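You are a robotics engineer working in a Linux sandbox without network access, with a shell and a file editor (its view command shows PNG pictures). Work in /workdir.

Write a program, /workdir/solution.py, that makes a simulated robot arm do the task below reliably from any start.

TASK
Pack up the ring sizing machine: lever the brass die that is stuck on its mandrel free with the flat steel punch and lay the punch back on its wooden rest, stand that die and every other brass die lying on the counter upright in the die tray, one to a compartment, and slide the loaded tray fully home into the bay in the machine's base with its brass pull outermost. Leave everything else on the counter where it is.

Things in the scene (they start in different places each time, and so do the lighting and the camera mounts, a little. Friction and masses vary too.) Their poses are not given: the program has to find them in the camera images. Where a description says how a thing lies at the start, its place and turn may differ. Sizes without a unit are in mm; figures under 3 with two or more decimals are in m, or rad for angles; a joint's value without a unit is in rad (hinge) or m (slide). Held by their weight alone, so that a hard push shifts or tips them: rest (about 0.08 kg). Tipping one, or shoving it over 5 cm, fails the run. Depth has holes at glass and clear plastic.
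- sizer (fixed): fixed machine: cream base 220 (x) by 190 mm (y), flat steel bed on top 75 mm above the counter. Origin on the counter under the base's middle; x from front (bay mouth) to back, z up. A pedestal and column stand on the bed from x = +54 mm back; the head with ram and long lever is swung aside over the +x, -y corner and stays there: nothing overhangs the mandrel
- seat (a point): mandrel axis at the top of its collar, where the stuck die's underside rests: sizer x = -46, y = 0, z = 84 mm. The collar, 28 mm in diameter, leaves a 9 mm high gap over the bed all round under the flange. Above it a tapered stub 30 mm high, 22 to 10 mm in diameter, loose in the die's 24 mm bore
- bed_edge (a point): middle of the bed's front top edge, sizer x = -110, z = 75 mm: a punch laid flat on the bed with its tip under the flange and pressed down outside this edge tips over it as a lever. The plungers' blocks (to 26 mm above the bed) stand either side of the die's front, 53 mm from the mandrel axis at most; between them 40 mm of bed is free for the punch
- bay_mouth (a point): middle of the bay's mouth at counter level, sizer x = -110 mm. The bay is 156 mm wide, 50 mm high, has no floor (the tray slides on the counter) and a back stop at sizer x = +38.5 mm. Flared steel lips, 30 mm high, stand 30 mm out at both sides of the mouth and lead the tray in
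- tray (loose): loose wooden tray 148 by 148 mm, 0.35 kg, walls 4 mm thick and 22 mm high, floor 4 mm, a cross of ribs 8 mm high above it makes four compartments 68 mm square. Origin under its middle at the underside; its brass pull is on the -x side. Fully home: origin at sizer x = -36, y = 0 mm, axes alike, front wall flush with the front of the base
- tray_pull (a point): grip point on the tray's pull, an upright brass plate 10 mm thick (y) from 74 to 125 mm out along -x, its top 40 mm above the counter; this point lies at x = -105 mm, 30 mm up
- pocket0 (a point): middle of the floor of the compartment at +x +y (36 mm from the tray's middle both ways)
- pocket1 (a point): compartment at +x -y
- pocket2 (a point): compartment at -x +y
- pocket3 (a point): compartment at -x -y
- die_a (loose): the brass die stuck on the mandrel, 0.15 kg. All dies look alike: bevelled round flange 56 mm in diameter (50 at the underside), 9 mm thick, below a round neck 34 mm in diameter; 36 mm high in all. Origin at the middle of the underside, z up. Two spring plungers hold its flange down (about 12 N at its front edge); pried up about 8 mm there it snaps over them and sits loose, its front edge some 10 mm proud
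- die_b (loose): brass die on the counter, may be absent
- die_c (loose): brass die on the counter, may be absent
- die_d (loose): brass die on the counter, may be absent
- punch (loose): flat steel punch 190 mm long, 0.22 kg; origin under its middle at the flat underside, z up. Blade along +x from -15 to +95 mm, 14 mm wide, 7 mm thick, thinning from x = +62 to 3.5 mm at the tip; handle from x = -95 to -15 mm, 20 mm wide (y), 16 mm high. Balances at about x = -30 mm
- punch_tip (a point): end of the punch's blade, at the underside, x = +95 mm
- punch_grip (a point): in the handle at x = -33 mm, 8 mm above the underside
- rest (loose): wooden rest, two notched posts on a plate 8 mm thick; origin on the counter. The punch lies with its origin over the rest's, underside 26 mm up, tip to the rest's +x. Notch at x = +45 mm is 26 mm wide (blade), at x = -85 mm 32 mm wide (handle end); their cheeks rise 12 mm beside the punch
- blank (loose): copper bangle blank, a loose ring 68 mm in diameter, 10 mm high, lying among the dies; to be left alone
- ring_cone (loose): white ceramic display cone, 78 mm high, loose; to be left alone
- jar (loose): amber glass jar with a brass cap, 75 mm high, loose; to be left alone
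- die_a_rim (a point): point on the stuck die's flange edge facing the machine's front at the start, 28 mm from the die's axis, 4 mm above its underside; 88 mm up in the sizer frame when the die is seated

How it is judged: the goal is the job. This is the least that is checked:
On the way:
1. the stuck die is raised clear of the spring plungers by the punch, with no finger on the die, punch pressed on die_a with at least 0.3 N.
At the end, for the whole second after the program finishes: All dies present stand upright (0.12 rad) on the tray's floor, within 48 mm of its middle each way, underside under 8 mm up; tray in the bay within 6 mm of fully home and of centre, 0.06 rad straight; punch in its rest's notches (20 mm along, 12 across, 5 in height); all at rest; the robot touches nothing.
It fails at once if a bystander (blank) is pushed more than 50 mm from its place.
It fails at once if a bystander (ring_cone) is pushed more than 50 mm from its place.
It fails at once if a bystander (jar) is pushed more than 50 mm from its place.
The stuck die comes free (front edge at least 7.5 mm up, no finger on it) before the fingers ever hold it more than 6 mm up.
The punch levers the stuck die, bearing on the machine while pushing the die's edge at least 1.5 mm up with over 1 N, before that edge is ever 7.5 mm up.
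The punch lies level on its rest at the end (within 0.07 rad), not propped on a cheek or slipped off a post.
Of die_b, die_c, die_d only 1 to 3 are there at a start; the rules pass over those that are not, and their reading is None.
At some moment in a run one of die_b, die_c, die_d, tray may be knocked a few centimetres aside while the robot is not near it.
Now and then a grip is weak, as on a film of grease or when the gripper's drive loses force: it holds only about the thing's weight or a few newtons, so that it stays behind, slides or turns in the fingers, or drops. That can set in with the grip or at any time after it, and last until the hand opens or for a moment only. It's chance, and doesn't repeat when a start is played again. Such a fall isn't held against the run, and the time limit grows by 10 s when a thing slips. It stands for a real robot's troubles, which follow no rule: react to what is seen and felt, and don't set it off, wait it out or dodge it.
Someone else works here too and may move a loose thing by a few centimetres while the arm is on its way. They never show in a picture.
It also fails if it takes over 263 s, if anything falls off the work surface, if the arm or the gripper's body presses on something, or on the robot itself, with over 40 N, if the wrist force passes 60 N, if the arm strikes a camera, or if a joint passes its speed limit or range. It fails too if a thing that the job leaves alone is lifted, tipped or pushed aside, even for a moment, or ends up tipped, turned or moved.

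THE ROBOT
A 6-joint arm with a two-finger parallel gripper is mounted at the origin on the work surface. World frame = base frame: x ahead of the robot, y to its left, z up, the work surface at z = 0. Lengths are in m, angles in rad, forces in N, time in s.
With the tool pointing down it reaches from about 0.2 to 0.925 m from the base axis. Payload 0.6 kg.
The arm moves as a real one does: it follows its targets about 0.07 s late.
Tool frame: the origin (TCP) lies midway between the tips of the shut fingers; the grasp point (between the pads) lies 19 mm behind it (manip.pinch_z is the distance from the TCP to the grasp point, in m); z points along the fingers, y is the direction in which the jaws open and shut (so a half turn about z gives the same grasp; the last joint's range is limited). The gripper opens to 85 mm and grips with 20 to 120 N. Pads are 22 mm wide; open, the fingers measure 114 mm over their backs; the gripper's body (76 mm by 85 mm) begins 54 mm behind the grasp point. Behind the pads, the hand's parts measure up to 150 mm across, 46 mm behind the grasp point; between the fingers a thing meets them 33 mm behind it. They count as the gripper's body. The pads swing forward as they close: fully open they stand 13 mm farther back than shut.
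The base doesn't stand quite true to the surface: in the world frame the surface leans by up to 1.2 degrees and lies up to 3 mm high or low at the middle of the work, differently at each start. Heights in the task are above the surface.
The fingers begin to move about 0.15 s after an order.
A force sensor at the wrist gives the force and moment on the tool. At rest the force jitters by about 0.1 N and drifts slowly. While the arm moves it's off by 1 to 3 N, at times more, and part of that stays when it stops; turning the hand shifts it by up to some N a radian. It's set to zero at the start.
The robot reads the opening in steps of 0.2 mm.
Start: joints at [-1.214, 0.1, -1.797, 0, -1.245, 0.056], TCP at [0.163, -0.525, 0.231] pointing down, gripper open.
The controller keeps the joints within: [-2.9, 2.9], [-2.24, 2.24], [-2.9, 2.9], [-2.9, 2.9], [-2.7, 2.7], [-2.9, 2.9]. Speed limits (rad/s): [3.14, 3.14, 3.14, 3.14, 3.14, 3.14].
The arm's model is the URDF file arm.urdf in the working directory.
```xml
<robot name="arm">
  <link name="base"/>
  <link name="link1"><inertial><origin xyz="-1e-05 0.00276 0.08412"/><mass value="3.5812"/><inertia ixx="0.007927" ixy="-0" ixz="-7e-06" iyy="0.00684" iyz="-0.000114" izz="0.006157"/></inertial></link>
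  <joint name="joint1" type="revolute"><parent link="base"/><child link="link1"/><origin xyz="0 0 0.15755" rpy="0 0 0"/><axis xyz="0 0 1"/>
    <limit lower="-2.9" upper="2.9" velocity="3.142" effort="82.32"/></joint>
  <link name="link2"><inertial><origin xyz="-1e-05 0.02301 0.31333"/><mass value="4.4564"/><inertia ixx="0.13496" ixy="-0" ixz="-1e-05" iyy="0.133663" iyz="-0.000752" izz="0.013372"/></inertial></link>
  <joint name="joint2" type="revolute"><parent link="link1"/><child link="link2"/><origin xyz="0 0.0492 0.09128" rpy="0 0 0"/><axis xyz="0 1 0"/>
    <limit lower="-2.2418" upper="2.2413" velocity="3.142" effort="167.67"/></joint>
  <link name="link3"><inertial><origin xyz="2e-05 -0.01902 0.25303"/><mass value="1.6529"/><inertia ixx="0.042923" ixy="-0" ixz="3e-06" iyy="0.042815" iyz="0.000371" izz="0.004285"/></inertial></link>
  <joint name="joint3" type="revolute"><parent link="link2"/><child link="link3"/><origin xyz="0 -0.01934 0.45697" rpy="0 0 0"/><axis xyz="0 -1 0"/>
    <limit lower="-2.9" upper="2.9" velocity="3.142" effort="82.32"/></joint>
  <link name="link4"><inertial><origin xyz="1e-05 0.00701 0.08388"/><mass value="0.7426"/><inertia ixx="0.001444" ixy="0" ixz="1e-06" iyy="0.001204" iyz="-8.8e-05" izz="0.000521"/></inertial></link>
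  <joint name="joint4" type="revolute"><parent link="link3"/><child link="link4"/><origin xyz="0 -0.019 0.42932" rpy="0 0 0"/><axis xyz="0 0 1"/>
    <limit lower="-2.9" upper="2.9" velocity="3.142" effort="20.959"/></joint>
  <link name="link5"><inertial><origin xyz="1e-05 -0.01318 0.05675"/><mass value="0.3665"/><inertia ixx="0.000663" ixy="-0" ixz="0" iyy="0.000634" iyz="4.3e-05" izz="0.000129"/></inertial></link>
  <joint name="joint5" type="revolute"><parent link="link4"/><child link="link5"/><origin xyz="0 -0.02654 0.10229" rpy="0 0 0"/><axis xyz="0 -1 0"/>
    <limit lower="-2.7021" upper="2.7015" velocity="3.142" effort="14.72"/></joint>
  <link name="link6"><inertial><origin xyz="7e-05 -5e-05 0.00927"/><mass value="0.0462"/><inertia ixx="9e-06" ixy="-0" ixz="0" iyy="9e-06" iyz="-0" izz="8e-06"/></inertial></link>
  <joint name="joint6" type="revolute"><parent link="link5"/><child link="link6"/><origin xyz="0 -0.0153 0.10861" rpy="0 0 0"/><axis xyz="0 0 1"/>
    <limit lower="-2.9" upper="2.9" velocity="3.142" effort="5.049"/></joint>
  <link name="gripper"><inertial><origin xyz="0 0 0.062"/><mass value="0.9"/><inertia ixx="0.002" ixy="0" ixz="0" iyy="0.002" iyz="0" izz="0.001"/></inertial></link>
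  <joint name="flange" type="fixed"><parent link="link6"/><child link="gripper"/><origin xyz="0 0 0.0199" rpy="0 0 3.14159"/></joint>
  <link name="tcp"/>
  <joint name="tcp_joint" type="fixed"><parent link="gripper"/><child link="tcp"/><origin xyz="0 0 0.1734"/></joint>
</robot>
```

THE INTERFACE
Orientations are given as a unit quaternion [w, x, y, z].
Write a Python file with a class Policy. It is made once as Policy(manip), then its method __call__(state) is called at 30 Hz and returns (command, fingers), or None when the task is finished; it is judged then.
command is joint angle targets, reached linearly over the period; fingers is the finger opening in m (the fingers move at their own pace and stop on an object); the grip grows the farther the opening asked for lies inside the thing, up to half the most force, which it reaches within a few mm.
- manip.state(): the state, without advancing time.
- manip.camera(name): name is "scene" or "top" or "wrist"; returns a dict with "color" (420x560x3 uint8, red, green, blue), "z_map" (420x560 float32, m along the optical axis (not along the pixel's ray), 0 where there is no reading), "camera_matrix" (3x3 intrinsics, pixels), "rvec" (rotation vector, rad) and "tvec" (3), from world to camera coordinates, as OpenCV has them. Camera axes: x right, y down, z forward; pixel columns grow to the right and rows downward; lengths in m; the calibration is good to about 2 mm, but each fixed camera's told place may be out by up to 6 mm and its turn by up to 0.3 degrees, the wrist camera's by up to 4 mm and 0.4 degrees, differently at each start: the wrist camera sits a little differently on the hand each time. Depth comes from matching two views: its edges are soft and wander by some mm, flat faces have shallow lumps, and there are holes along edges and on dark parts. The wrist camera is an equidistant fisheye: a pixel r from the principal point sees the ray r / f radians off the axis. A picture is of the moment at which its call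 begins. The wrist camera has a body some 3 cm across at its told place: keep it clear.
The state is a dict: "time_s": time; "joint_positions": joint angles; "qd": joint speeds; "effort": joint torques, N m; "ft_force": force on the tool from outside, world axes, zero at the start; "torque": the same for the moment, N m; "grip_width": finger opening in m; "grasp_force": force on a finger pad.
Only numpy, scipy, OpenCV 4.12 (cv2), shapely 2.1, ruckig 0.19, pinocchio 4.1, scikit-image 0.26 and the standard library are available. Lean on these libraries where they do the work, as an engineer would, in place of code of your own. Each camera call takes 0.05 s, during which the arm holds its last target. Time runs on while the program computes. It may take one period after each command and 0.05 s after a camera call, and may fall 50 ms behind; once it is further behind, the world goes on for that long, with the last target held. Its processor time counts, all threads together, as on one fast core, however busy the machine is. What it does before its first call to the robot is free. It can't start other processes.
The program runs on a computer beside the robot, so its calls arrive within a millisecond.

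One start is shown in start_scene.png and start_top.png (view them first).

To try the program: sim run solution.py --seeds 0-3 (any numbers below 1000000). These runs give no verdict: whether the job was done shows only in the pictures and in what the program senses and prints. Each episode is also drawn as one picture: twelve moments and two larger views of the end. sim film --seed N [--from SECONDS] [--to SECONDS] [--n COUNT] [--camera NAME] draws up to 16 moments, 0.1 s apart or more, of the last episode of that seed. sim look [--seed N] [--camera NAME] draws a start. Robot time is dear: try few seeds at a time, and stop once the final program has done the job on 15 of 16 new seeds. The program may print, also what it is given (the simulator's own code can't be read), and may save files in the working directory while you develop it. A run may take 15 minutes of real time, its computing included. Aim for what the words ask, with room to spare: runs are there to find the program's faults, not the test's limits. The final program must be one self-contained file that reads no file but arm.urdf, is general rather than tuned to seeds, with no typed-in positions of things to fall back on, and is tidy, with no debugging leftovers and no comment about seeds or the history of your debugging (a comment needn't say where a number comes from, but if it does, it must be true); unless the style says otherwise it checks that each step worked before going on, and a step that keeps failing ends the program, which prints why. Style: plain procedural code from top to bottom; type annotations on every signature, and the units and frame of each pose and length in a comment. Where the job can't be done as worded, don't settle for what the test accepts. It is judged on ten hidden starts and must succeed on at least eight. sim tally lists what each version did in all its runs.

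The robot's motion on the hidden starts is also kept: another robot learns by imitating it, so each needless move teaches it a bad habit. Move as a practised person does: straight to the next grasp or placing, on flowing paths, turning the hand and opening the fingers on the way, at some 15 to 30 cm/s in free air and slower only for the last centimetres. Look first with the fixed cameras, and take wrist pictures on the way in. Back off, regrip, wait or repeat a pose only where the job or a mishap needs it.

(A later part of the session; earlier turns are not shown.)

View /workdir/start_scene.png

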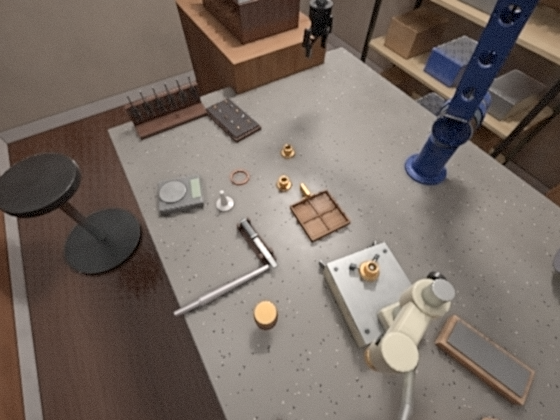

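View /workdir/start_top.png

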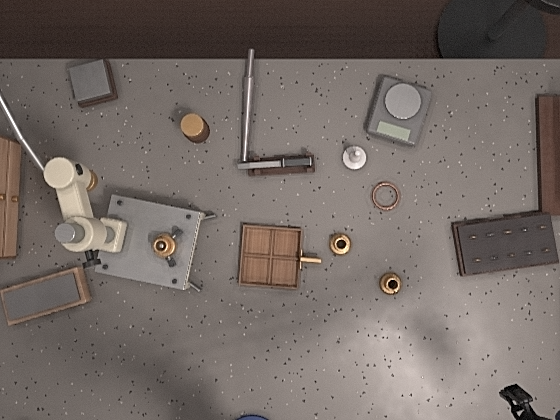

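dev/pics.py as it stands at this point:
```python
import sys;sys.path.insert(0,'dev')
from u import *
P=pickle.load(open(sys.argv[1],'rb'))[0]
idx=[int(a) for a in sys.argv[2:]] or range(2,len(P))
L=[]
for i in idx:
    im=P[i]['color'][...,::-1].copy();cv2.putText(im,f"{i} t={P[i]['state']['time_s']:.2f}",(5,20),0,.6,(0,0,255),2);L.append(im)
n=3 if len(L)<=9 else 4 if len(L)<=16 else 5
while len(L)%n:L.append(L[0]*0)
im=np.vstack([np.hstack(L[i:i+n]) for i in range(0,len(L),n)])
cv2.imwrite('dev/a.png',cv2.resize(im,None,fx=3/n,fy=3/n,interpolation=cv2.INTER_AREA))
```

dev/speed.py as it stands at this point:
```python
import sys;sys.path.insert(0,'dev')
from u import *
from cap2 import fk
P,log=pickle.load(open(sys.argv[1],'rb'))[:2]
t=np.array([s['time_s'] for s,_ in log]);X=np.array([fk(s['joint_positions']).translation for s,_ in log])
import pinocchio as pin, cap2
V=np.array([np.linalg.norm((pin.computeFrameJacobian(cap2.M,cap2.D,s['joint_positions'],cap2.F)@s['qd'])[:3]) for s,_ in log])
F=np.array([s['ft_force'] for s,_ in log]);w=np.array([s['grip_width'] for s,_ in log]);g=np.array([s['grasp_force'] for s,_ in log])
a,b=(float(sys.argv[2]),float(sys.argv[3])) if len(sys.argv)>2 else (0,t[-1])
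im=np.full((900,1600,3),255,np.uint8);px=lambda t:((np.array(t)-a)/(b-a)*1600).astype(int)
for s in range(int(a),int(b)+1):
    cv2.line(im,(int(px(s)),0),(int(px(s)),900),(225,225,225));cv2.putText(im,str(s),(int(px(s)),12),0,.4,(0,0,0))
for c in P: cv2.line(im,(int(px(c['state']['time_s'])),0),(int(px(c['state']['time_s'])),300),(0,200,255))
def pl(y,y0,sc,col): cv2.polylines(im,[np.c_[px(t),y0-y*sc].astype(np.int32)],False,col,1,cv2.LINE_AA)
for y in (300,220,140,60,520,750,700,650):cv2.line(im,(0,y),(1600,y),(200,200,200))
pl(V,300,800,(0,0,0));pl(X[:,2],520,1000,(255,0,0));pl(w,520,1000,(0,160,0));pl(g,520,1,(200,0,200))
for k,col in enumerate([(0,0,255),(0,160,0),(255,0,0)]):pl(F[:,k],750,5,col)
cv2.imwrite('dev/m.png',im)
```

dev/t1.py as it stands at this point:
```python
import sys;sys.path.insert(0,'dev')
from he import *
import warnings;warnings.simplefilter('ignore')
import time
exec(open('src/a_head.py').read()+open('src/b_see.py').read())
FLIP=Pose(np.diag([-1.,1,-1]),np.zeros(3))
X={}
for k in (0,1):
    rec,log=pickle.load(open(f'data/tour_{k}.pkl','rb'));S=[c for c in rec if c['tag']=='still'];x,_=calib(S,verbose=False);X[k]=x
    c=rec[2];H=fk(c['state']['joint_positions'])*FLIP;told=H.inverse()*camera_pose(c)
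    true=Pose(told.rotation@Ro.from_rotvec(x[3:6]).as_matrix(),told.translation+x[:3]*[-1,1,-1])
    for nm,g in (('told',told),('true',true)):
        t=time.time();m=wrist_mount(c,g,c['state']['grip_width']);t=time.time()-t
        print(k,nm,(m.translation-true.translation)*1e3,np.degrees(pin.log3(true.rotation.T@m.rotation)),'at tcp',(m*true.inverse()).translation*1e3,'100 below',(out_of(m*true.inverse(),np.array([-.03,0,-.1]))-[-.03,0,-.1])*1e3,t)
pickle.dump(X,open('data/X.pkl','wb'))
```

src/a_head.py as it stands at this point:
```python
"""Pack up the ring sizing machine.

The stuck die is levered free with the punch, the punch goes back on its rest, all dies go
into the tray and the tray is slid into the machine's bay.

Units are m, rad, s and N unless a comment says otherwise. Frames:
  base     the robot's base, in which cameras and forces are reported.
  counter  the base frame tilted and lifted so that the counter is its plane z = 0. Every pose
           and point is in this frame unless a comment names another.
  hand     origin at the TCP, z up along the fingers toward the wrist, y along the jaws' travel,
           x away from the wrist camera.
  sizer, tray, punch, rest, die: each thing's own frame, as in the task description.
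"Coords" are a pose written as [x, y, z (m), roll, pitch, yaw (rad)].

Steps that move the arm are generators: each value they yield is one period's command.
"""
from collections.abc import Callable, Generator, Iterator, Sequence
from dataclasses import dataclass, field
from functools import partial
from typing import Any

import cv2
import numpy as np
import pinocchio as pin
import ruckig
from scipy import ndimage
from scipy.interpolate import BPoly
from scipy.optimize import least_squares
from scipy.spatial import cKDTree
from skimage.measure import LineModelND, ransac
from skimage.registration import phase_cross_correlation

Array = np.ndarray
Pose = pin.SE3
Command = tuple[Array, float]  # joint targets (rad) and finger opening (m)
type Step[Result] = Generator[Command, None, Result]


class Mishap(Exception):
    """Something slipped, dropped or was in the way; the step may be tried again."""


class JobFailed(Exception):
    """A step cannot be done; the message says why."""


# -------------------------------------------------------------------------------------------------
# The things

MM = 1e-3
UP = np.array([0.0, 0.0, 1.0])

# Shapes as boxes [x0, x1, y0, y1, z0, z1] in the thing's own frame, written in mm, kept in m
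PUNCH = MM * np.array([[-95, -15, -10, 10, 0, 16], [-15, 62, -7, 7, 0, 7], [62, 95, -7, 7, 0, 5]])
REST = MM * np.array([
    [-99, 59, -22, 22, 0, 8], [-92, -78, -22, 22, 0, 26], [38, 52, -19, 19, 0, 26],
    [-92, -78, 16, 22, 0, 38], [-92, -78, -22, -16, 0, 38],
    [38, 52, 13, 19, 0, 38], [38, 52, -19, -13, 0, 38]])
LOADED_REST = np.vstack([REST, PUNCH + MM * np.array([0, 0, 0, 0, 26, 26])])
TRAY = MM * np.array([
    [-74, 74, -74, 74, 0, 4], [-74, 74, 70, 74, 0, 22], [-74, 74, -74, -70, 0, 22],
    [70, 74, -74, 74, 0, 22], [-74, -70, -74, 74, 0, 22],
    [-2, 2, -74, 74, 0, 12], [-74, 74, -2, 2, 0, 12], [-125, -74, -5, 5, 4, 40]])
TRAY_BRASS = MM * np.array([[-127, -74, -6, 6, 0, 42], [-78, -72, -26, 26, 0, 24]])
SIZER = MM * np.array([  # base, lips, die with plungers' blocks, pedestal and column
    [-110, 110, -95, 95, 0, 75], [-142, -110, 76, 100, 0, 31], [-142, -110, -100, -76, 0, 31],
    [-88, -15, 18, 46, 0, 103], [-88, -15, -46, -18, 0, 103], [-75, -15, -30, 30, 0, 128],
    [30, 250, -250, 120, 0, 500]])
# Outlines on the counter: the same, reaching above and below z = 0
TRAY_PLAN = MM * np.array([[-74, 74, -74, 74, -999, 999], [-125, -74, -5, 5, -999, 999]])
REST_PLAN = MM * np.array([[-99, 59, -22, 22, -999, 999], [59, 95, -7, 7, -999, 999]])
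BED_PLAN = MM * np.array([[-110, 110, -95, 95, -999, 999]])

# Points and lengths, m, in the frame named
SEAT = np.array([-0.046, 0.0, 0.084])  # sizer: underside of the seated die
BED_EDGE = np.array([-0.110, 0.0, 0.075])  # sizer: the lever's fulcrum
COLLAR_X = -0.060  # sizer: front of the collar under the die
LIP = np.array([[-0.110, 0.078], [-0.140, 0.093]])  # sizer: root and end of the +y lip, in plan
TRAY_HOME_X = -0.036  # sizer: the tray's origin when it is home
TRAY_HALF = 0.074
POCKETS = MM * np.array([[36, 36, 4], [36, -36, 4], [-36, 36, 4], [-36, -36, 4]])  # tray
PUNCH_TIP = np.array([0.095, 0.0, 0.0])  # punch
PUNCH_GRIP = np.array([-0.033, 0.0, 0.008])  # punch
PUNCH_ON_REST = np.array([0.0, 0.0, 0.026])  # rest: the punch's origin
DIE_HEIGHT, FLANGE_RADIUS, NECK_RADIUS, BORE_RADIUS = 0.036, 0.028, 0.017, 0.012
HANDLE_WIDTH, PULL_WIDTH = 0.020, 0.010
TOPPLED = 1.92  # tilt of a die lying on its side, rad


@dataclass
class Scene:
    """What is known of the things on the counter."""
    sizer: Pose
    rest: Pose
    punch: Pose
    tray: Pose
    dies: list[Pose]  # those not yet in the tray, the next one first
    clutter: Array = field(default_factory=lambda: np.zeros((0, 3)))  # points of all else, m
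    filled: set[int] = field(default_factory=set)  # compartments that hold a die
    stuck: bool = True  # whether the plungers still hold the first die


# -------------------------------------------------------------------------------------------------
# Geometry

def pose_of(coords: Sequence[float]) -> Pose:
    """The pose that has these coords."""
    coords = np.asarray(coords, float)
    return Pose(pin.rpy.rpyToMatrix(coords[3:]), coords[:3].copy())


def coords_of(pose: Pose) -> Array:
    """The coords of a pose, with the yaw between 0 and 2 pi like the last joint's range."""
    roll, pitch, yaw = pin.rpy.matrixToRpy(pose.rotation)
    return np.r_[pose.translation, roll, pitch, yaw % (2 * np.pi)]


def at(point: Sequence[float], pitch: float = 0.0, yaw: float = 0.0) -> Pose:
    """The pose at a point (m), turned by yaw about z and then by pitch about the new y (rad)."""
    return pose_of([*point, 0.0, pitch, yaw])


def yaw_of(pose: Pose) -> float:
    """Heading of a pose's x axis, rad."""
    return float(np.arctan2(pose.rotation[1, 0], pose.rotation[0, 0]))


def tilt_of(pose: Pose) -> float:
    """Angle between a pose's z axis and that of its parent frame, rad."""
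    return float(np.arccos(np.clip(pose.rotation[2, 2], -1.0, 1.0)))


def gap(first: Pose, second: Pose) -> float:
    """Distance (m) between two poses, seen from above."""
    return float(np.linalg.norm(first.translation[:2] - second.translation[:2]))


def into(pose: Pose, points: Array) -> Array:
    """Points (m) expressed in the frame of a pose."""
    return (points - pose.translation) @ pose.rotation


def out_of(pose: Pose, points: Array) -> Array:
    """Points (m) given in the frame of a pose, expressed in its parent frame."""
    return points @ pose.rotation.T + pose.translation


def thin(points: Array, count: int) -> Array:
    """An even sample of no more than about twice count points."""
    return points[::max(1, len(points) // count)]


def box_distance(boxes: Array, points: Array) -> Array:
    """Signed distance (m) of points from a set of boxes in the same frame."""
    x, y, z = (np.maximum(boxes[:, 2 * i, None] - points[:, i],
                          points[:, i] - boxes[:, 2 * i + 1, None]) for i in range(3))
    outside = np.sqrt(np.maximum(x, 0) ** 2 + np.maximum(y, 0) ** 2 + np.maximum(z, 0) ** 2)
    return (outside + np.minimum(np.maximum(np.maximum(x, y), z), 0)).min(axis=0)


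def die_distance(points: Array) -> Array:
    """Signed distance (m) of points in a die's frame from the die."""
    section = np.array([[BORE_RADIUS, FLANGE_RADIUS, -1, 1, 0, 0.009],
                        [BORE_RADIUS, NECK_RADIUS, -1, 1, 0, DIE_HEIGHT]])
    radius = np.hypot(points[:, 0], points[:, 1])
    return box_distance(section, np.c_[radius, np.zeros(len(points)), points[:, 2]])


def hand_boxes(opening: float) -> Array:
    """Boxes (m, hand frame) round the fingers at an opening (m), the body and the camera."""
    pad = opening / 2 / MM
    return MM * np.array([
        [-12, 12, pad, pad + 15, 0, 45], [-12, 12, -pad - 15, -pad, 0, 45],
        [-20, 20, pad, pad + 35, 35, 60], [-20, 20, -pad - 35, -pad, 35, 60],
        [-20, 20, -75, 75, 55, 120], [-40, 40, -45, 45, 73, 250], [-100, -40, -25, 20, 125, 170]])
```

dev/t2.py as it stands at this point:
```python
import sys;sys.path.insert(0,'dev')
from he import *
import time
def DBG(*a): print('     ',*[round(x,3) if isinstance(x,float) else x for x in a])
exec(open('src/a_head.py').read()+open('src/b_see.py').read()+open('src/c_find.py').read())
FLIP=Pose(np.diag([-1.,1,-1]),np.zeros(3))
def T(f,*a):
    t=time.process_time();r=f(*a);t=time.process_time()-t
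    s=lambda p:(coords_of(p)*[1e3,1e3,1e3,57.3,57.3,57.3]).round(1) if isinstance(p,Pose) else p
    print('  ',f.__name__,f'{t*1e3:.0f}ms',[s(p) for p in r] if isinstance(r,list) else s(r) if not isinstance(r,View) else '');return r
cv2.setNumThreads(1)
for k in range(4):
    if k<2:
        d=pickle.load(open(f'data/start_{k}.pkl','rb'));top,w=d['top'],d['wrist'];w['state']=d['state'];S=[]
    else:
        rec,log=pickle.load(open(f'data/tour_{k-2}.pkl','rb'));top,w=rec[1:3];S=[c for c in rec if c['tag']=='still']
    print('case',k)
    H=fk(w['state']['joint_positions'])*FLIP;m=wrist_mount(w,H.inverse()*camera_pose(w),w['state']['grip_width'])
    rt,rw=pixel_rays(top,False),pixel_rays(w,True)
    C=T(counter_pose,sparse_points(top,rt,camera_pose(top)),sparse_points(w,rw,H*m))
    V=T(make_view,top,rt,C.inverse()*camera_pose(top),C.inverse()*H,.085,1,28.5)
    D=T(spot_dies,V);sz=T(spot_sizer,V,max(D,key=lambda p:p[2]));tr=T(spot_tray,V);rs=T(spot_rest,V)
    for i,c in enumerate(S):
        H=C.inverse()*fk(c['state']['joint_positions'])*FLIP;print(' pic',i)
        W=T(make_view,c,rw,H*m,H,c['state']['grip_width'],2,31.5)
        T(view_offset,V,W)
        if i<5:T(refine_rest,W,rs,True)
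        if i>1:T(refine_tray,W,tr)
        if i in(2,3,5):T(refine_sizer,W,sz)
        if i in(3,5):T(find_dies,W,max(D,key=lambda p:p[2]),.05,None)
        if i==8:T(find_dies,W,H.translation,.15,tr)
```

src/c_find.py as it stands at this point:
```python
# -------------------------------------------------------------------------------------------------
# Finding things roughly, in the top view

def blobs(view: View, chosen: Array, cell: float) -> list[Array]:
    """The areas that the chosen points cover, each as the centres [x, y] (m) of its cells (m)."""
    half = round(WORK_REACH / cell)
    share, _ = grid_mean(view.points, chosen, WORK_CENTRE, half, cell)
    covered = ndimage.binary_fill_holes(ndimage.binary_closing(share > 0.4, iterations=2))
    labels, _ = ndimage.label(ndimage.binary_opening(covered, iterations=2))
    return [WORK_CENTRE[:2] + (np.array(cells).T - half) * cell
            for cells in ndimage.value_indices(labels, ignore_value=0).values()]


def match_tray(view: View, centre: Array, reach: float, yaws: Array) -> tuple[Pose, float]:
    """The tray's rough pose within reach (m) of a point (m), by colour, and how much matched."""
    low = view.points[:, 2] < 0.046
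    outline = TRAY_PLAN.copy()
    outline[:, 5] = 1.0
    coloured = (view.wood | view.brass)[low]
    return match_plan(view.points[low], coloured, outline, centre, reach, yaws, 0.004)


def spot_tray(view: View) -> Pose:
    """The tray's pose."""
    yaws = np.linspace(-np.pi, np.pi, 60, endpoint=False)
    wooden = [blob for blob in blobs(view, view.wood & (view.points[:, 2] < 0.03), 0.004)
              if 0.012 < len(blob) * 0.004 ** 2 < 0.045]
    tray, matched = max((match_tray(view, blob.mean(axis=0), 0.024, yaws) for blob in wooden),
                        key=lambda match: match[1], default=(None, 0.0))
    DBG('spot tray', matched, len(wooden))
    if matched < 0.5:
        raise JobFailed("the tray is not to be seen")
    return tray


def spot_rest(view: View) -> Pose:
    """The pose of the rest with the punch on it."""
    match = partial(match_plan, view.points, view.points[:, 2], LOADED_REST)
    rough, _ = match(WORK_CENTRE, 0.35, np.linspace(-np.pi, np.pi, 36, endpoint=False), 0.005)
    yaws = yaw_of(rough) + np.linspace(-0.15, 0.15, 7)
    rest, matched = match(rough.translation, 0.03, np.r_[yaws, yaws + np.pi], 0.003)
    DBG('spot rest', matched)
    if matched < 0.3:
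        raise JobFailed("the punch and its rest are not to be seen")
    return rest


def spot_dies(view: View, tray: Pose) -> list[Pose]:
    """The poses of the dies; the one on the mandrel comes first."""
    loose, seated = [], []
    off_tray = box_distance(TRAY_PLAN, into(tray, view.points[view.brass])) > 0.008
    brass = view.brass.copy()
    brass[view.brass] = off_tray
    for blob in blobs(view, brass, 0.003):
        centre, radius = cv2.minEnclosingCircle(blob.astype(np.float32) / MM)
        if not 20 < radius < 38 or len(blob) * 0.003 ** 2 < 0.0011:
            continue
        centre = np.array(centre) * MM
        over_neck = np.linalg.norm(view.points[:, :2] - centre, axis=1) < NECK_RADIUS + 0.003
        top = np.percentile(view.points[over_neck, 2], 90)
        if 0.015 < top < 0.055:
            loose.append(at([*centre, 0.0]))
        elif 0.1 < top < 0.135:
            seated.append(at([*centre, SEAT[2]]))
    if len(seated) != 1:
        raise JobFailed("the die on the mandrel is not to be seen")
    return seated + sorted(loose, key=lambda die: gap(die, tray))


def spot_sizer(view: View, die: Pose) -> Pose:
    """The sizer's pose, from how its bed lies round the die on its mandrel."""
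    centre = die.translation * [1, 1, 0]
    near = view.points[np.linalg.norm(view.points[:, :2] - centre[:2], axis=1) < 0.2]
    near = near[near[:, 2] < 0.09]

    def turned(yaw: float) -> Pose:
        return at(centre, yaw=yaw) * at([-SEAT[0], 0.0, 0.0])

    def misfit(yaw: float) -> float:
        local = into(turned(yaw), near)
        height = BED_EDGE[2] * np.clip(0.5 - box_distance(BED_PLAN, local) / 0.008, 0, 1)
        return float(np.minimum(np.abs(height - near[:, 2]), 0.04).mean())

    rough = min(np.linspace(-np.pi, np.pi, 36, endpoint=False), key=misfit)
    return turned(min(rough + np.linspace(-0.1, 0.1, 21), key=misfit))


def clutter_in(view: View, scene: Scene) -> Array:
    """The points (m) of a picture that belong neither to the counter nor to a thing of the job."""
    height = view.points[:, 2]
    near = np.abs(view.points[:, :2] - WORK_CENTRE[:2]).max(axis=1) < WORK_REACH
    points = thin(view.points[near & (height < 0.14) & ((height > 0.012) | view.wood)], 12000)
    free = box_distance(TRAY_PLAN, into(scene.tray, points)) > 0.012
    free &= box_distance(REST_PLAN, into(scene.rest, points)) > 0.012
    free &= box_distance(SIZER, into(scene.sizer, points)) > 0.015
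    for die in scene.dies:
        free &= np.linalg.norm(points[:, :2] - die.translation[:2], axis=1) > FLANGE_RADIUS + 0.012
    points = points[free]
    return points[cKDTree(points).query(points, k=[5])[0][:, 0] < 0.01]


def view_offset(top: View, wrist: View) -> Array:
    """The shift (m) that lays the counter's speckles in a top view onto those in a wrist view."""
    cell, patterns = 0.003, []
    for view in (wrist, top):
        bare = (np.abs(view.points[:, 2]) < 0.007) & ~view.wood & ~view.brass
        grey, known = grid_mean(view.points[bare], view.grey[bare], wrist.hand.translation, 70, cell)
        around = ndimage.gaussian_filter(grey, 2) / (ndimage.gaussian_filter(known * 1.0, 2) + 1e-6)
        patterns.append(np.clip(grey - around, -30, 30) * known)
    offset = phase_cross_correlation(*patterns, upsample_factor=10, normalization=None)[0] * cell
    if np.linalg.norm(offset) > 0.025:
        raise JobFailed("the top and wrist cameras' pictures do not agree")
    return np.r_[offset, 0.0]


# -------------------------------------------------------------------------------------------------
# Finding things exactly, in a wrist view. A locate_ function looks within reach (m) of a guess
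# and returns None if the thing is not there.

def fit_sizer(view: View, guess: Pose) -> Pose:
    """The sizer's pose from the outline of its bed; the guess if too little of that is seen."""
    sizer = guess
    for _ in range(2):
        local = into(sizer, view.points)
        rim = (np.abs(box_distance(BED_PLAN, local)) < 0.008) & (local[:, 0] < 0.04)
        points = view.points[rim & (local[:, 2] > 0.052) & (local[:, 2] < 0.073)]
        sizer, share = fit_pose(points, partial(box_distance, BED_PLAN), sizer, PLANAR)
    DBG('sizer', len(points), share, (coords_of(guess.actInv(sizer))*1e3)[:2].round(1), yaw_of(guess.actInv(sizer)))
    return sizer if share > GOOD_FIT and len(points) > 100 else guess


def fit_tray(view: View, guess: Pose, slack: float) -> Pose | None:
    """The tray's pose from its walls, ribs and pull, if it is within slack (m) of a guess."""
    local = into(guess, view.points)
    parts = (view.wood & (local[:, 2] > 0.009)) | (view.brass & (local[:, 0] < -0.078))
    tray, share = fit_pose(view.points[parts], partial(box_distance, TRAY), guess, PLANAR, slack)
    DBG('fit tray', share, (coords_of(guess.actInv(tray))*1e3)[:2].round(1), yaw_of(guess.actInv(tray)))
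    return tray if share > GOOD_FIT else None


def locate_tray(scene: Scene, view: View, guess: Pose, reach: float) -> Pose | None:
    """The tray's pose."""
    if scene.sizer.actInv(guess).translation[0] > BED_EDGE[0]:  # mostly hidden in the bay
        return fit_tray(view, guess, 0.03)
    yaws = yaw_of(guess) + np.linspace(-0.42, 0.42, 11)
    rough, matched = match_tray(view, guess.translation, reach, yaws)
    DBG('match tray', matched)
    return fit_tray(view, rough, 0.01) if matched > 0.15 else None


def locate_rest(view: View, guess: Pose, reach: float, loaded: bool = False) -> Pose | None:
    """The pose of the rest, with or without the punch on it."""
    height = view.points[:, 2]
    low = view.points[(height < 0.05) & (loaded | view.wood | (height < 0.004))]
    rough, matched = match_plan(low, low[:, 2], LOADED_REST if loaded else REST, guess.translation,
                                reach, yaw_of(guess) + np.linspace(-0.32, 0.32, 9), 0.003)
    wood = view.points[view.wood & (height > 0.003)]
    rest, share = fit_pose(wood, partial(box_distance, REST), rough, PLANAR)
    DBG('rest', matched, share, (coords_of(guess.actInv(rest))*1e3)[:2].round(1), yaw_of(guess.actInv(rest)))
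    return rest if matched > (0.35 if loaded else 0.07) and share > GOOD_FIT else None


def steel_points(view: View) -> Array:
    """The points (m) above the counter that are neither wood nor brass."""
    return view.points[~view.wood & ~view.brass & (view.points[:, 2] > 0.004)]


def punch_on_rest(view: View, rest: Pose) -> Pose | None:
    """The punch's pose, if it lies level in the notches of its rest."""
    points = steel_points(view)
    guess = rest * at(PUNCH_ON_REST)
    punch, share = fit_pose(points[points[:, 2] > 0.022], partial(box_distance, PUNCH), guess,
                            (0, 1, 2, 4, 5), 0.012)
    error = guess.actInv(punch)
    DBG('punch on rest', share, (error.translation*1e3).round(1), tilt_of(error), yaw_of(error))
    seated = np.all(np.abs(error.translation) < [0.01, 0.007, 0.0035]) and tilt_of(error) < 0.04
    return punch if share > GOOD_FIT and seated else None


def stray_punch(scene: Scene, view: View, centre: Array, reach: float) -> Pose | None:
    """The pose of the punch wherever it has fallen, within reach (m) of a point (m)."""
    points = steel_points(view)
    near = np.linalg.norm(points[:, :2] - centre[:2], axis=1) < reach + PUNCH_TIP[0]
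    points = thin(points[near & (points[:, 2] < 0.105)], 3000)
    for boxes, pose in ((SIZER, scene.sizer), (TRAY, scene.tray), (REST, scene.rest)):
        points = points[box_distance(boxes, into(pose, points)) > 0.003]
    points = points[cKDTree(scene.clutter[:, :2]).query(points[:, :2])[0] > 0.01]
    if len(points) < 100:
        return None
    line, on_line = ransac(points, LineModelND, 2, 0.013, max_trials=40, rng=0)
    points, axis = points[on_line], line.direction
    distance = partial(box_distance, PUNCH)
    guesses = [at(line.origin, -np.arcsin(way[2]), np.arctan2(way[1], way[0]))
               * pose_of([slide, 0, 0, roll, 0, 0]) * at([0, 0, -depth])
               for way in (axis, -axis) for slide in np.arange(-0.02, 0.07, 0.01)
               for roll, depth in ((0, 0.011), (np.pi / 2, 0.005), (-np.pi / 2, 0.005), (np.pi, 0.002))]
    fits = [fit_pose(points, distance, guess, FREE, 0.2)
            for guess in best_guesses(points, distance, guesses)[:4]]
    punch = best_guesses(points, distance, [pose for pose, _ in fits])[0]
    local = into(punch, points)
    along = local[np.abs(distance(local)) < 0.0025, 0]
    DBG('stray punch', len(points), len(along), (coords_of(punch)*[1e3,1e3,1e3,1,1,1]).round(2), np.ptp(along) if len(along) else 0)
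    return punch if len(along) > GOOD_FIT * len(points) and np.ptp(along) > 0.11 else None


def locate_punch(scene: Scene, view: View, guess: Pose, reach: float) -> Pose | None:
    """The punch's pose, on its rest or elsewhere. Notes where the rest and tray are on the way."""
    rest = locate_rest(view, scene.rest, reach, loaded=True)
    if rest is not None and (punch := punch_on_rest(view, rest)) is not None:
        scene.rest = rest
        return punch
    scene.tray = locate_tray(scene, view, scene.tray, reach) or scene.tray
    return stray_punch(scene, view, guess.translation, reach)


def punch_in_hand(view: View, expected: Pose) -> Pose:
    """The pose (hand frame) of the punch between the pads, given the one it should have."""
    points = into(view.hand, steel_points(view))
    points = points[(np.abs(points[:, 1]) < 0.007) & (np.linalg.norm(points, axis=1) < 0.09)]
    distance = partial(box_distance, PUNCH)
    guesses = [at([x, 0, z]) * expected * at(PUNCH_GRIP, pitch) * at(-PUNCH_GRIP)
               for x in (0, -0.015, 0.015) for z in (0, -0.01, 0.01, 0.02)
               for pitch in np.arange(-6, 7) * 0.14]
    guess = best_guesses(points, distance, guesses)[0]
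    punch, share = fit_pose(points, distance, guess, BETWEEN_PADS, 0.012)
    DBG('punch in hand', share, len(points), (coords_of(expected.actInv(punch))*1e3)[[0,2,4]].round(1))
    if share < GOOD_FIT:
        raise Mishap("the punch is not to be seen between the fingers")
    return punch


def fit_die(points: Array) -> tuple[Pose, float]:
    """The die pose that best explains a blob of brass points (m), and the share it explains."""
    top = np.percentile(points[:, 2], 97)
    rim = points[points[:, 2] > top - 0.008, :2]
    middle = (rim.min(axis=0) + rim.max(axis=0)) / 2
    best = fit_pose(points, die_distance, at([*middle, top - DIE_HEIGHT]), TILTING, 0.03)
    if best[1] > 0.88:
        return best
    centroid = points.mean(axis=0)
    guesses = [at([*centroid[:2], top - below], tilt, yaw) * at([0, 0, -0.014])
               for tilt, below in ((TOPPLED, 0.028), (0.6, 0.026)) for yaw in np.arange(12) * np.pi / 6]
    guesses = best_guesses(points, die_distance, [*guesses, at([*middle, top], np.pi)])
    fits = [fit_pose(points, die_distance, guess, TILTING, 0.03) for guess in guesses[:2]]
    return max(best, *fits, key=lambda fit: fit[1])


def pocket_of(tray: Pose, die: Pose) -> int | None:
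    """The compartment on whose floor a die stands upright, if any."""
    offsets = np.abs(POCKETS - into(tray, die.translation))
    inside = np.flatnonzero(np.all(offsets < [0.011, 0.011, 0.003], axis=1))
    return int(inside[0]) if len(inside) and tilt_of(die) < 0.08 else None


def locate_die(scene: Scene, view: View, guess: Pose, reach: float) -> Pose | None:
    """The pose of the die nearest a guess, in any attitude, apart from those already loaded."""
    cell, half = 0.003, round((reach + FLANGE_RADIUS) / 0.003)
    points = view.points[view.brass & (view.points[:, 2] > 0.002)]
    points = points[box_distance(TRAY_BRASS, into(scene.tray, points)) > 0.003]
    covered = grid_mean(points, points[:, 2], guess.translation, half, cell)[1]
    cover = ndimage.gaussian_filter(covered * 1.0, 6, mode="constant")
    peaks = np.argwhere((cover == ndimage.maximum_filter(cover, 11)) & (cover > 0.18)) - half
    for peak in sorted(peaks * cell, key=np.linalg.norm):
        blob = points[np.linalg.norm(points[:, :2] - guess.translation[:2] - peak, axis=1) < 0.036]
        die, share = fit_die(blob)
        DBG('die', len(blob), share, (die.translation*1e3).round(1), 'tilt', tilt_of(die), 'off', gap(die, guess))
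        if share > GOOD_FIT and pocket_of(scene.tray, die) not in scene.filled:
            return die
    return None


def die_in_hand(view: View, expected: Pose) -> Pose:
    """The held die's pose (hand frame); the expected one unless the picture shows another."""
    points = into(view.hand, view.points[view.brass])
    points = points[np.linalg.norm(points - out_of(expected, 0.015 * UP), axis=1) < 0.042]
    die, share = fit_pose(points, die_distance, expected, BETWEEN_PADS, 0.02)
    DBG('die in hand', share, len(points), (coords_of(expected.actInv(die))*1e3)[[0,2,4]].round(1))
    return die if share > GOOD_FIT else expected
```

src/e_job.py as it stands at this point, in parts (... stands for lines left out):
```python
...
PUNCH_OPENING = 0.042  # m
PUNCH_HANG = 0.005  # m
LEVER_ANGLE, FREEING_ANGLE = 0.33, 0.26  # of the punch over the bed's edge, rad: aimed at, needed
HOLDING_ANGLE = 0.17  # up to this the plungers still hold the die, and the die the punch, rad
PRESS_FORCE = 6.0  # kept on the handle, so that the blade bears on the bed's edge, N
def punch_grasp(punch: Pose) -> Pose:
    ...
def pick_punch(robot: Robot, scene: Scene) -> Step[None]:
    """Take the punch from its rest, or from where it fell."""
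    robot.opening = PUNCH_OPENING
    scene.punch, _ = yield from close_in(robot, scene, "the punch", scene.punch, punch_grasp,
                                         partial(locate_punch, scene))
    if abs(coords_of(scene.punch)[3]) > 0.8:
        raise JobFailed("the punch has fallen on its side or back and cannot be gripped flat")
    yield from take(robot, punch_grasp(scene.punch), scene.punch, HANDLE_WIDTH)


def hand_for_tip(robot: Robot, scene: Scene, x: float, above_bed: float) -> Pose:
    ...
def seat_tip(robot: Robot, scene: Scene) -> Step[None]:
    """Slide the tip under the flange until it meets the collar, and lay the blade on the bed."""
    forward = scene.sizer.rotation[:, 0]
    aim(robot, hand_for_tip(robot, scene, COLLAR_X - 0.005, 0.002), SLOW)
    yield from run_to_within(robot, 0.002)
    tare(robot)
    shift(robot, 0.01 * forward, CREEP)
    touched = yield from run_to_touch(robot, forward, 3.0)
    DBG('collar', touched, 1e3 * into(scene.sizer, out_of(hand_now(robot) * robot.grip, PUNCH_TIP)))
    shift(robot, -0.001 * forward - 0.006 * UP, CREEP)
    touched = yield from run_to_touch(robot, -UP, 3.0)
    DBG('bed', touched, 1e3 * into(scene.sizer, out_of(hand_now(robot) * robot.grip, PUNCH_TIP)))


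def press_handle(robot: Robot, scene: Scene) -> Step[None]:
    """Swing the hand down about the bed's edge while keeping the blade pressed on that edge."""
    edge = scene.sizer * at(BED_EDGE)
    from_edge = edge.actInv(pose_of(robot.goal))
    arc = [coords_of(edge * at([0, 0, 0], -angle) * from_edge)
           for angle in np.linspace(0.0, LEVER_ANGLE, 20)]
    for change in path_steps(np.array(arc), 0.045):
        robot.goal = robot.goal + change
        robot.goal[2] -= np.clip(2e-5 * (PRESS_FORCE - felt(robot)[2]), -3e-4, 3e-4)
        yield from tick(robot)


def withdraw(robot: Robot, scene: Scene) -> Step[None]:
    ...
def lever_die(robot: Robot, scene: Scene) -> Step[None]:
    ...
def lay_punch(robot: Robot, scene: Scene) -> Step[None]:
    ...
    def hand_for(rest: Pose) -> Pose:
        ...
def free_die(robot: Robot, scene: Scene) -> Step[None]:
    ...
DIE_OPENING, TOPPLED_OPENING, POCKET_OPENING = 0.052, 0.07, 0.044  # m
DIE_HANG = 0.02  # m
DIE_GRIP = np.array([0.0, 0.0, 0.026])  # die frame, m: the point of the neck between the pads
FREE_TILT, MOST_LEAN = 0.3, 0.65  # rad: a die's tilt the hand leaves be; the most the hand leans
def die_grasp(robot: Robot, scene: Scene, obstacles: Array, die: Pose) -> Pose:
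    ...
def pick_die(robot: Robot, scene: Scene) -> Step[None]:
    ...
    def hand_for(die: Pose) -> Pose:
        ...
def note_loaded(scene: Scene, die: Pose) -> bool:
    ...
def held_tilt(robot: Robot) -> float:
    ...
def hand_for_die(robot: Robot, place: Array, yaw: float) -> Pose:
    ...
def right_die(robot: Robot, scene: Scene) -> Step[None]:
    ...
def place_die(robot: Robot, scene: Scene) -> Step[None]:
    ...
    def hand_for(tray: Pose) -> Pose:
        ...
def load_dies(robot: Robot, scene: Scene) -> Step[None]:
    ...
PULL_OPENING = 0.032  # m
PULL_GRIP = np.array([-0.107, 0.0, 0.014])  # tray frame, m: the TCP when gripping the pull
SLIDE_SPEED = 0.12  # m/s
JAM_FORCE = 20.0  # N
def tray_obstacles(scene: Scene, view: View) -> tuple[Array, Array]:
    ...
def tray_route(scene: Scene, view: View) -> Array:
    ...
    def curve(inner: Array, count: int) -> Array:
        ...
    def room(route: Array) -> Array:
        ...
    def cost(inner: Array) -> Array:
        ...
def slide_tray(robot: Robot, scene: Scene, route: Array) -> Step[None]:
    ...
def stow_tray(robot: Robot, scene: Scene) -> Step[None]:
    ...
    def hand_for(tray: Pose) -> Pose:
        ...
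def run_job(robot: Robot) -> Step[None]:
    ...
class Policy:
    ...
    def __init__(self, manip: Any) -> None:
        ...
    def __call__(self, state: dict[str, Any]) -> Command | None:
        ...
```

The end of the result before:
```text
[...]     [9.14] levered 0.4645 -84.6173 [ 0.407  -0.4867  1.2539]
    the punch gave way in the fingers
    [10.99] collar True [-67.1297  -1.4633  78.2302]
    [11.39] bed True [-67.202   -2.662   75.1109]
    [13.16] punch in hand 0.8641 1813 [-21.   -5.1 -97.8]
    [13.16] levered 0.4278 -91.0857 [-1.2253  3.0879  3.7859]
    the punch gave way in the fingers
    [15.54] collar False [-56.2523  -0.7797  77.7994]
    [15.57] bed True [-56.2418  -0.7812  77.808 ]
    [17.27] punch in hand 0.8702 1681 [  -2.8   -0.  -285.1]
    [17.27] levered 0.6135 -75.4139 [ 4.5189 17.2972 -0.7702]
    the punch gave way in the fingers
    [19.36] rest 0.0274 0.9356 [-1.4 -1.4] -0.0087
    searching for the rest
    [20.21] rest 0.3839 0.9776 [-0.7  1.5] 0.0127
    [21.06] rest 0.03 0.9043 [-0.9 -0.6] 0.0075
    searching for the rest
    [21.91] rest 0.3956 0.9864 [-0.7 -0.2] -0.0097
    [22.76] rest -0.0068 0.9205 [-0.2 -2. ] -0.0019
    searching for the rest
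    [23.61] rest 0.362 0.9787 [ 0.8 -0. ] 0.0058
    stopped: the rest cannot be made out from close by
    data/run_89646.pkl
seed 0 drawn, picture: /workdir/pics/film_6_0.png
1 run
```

```bash
cd /workdir; python dev/pics.py data/run_89646.pkl; python dev/speed.py data/run_89646.pkl 3 20; sim tally
```

View /workdir/dev/a.png

View /workdir/dev/m.png

```text
version 1, dev/cap.py: 2 runs, on seeds 0-1; peak wrist force 0 N, highest fall 0 mm, largest shift of a thing to be left alone 0 mm
version 2, dev/cap2.py: 2 runs, on seeds 2-3; peak wrist force 3 N, highest fall 0 mm, largest shift of a thing to be left alone 0 mm
version 3, dev/prog.py: 1 runs, on seeds 0; peak wrist force 6 N, highest fall 0 mm, largest shift of a thing to be left alone 0 mm
version 4, dev/prog.py: 1 runs, on seeds 0; peak wrist force 23 N, highest fall 0 mm, largest shift of a thing to be left alone 0 mm
The program as it stands hasn't run.
```

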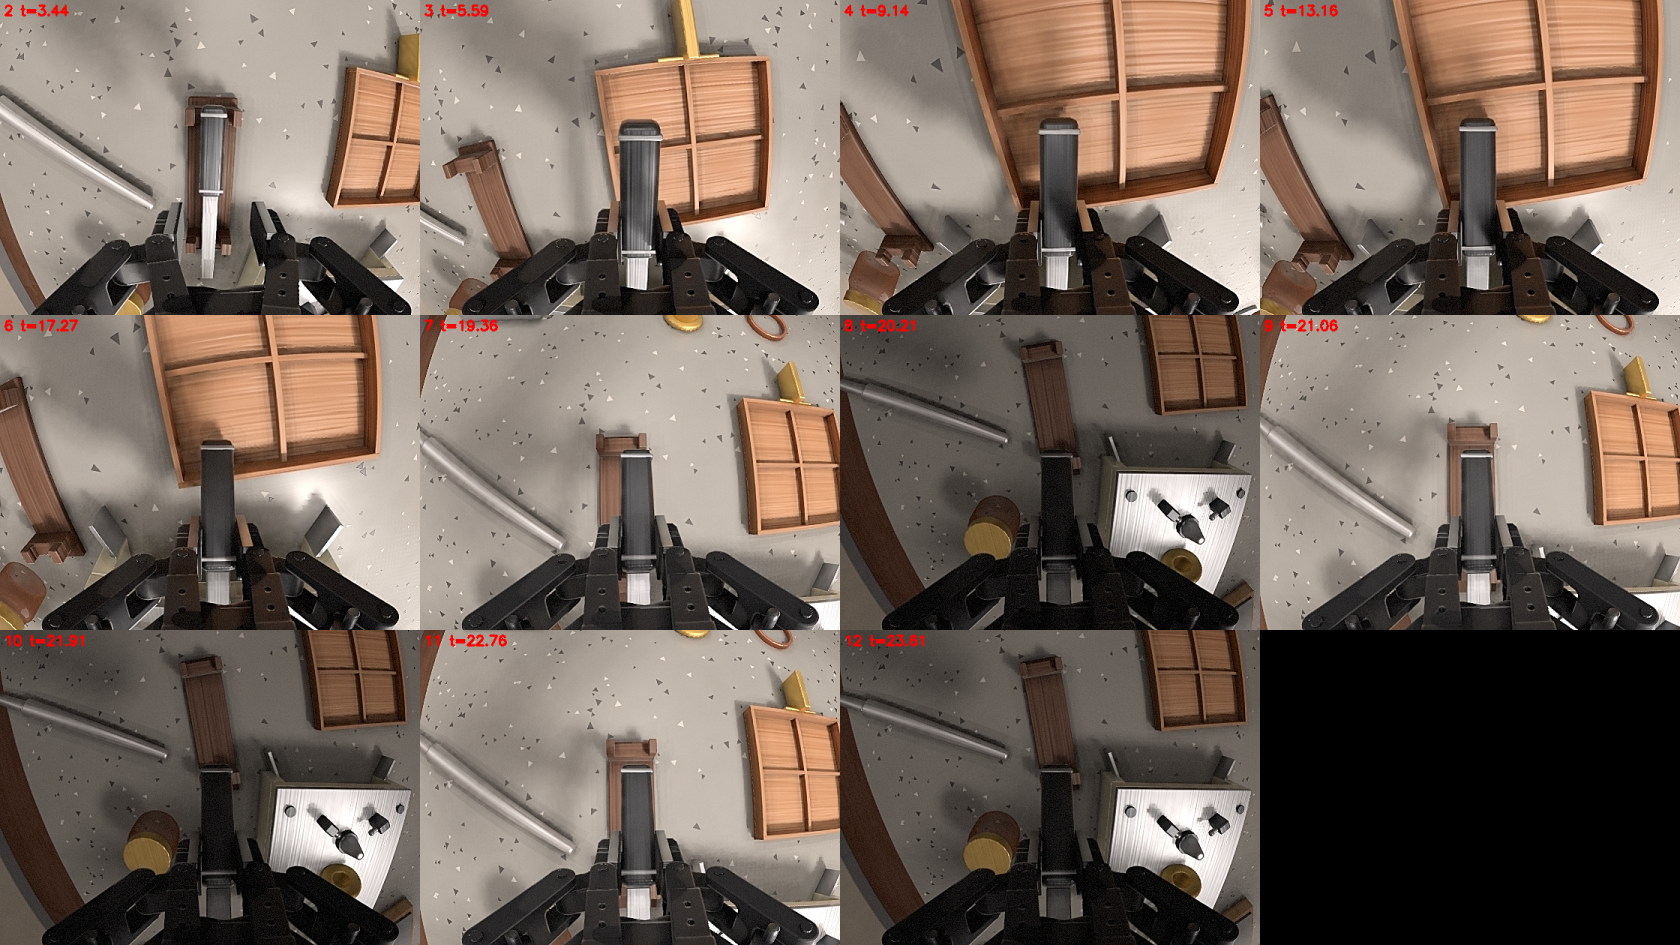

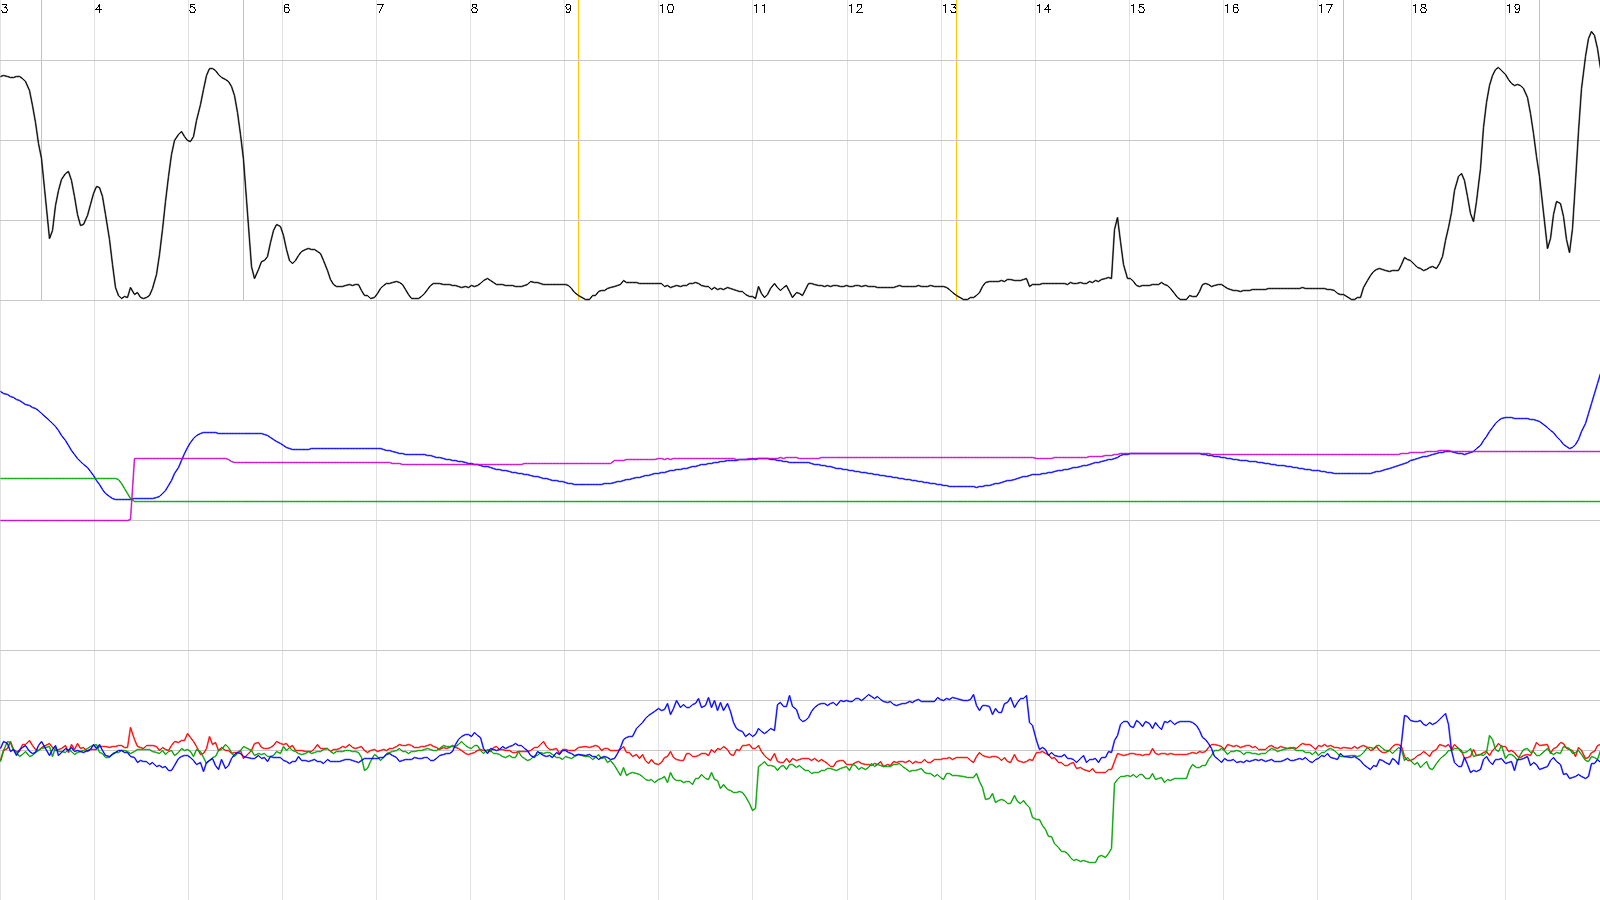

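```bash
cd /workdir; cp data/run_89646.pkl data/slip_a.pkl; python - <<'E'
def sub(f,a,b,n=1):
    s=open(f).read();assert s.count(a)>=1,(f,a);open(f,'w').write(s.replace(a,b))
sub('src/a_head.py','''REST = MM * np.array([
''','''PUNCH_FROM_ABOVE = PUNCH - [0, 0, 0, 0, 0.05, 0]  # no underside for a fit to mistake for the top
REST = MM * np.array([
''')
sub('src/a_head.py','''def die_distance(points: Array) -> Array:
    """Signed distance (m) of points in a die's frame from the die."""
    section = np.array([[BORE_RADIUS, FLANGE_RADIUS, -1, 1, 0, 0.009],
''','''def die_distance(points: Array, bottom: float = 0.0) -> Array:
    """Signed distance (m) of points in a die's frame from the die, its underside at z = bottom."""
    section = np.array([[BORE_RADIUS, FLANGE_RADIUS, -1, 1, bottom, 0.009],
''')
f='src/c_find.py'
sub(f,'''    die, share = fit_pose(points, die_distance, expected, BETWEEN_PADS, 0.02)
''','''    distance = partial(die_distance, bottom=-0.05)
    guesses = [at([x, 0, z]) * expected for x in (0, -0.006, 0.006) for z in (0, -0.005, -0.01, -0.015)]
    guess = best_guesses(points, distance, guesses)[0]
    die, share = fit_pose(points, distance, guess, BETWEEN_PADS, 0.02)
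''')
sub(f,'partial(box_distance, PUNCH)','partial(box_distance, PUNCH_FROM_ABOVE)')
sub(f,'''    low = view.points[(height < 0.05) & (loaded | view.wood | (height < 0.004))]
    rough, matched = match_plan(low, low[:, 2], LOADED_REST if loaded else REST, guess.translation,
                                reach, yaw_of(guess) + np.linspace(-0.32, 0.32, 9), 0.003)
''','''    if loaded:
        used, values, shape = height < 0.05, height, LOADED_REST
    else:  # the bare plate is low, so its colour counts as extra height
        used = (height < 0.004) | (view.wood & (height < 0.05))
        values, shape = height + 0.03 * view.wood, REST + [0, 0, 0, 0, 0, 0.03]
    rough, matched = match_plan(view.points[used], values[used], shape, guess.translation, reach,
                                yaw_of(guess) + np.linspace(-0.32, 0.32, 9), 0.003)
''')
sub(f,'''               * pose_of([slide, 0, 0, roll, 0, 0]) * at([0, 0, -depth])
               for way in (axis, -axis) for slide in np.arange(-0.02, 0.07, 0.01)
               for roll, depth in ((0, 0.011), (np.pi / 2, 0.005), (-np.pi / 2, 0.005), (np.pi, 0.002))]
''','''               * at([slide, 0, -0.011], pitch)
               for way in (axis, -axis) for slide in np.arange(-0.03, 0.08, 0.01) for pitch in (0, -0.08)]
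''')
f='src/e_job.py'
sub(f,'-0.001 * forward - 0.006 * UP','-0.001 * forward - 0.0045 * UP')
sub(f,'''    for change in path_steps(np.array(arc), 0.045):
        robot.goal = robot.goal + change
        robot.goal[2] -= np.clip(2e-5 * (PRESS_FORCE - felt(robot)[2]), -3e-4, 3e-4)
''','''    sink = 0.0  # below the arc, m
    for change in path_steps(np.array(arc), 0.045):
        deeper = min(2e-5 * (PRESS_FORCE - felt(robot)[2]), 0.0015 - sink)
        sink += deeper
        robot.goal = robot.goal + change - np.r_[deeper * UP, 0, 0, 0]
''')
sub(f,'''    if abs(coords_of(scene.punch)[3]) > 0.8:
        raise JobFailed("the punch has fallen on its side or back and cannot be gripped flat")
''','')
E
cat > dev/rp.py <<'E'
import sys,pickle,time,glob
import numpy as np
exec(''.join(open(f).read() for f in sorted(glob.glob('src/[a-f]_*.py'))))
cv2.setNumThreads(1)
np.set_printoptions(precision=4, suppress=True, linewidth=170)
def DBG(*a): print('    ',*[round(float(x), 4) if isinstance(x, float) else x for x in a])
class FM:
    def __init__(s,P): s.P=P;s.i=0
    def state(s): return s.P[s.i]['state']
    def camera(s,n): s.i+=1;return s.P[s.i-1]
def load(f):
    P,log=pickle.load(open(f,'rb'))[:2];m=FM(P);p=Policy(m);r=p.robot;r.state=P[0]['state'];sc=survey(r)
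    def V(i): m.i=i;r.state=P[i]['state'];return look(r,sc)
    v=V(2);sc.punch=locate_punch(sc,v,sc.punch,NEAR)
    return r,sc,V,P,log
def T(f,*a):
    t=time.process_time();r=f(*a);print(getattr(f,'__name__',''),f'{(time.process_time()-t)*1e3:.0f}ms');return r
E
cat > dev/t4.py <<'E'
exec(open('dev/rp.py').read())
r,sc,V,P,log=load('data/slip_a.pkl')
g=punch_grasp(sc.punch).actInv(sc.punch)
for i in range(3,13):
    v=V(i);print(i);p=T(punch_in_hand,v,g);print(coords_of(sc.sizer.actInv(v.hand*p))[4],into(sc.sizer,out_of(v.hand*p,PUNCH_TIP)))
    if i>6:T(locate_rest,v,sc.rest,NEAR)
    if i==8: T(locate_die,sc,v,sc.dies[0],FAR)
E
OMP_NUM_THREADS=1 python dev/t4.py; sim film --seed 0 --from 7 --to 18 --n 12 --camera scene
```

```text
     mount [-1.1525 -2.6986  0.1014  8.8965]
     spot tray 0.8468 1
     spot rest 0.6444
     survey [573. 199.  76.] [690.  18.  87.] [480. -40.  84.] [562. 154.   0.] [ 584. -259.    0.] [ 604. -347.    0.] [ 414. -378.    0.]
     offset [-5.7 -1.8  0. ]
     rest 0.6913 0.9525 [-4. -1.] -0.0283
     punch on rest 0.9726 [0.1 0.1 0.2] 0.0003 -0.0111
3
     punch in hand 0.9968 1866 [2.1 1.6 2.3]
punch_in_hand 11ms
0.0020499230841949027 [-0.0971 -0.0142  0.0926]
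4
     punch in hand 0.9955 1820 [   4.8    3.2 -141.5]
punch_in_hand 13ms
-0.4717034151768811 [-0.0649 -0.0001  0.0976]
5
     punch in hand 0.9934 1813 [   3.    10.3 -350.8]
punch_in_hand 14ms
-0.5464735264123832 [-0.0625 -0.0044  0.1032]
6
     punch in hand 0.9905 1681 [  -1.7   19.8 -646.5]
punch_in_hand 14ms
-0.7426957710344024 [-0.0515 -0.001   0.1365]
7
     punch in hand 0.9913 1608 [  -4.2   26.2 -842.2]
punch_in_hand 13ms
-0.32646548201583214 [-0.0312 -0.13    0.1406]
     rest 0.2863 0.9325 [-1.4 -1.4] -0.0088
locate_rest 30ms
8
     punch in hand 0.9903 1445 [  -4.6   26.6 -842.8]
punch_in_hand 12ms
-0.8282641411468237 [-0.0107 -0.1591  0.2799]
     rest 0.6094 0.9776 [-0.7  1.5] 0.0145
locate_rest 27ms
     die 361 0.7341 [583.4 203.   87.5] tilt 0.7514 off 0.0572
locate_die 33ms
9
     punch in hand 0.9926 1618 [  -4.2   26.4 -842.8]
punch_in_hand 13ms
-0.3722314202427305 [-0.025  -0.1374  0.1493]
     rest 0.1795 0.9054 [-1.6  0.9] 0.0201
locate_rest 29ms
10
     punch in hand 0.9917 1441 [  -4.7   26.6 -842.6]
punch_in_hand 11ms
-0.8278657868928442 [-0.011  -0.1579  0.2801]
     rest 0.5991 0.9819 [-1.3  1.4] 0.0053
locate_rest 28ms
11
     punch in hand 0.9925 1603 [  -4.1   26.6 -844.7]
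punch_in_hand 15ms
-0.37329554665649184 [-0.0254 -0.1386  0.1493]
     rest 0.1738 0.9151 [-1.6 -0.7] 0.0012
locate_rest 29ms
12
     punch in hand 0.99 1411 [  -4.6   26.6 -841.6]
punch_in_hand 13ms
-0.8273024693703215 [-0.0115 -0.1583  0.2801]
     rest 0.613 0.9787 [-0.4  1.2] 0.0075
locate_rest 26ms
picture: /workdir/pics/part_0_0.png
```

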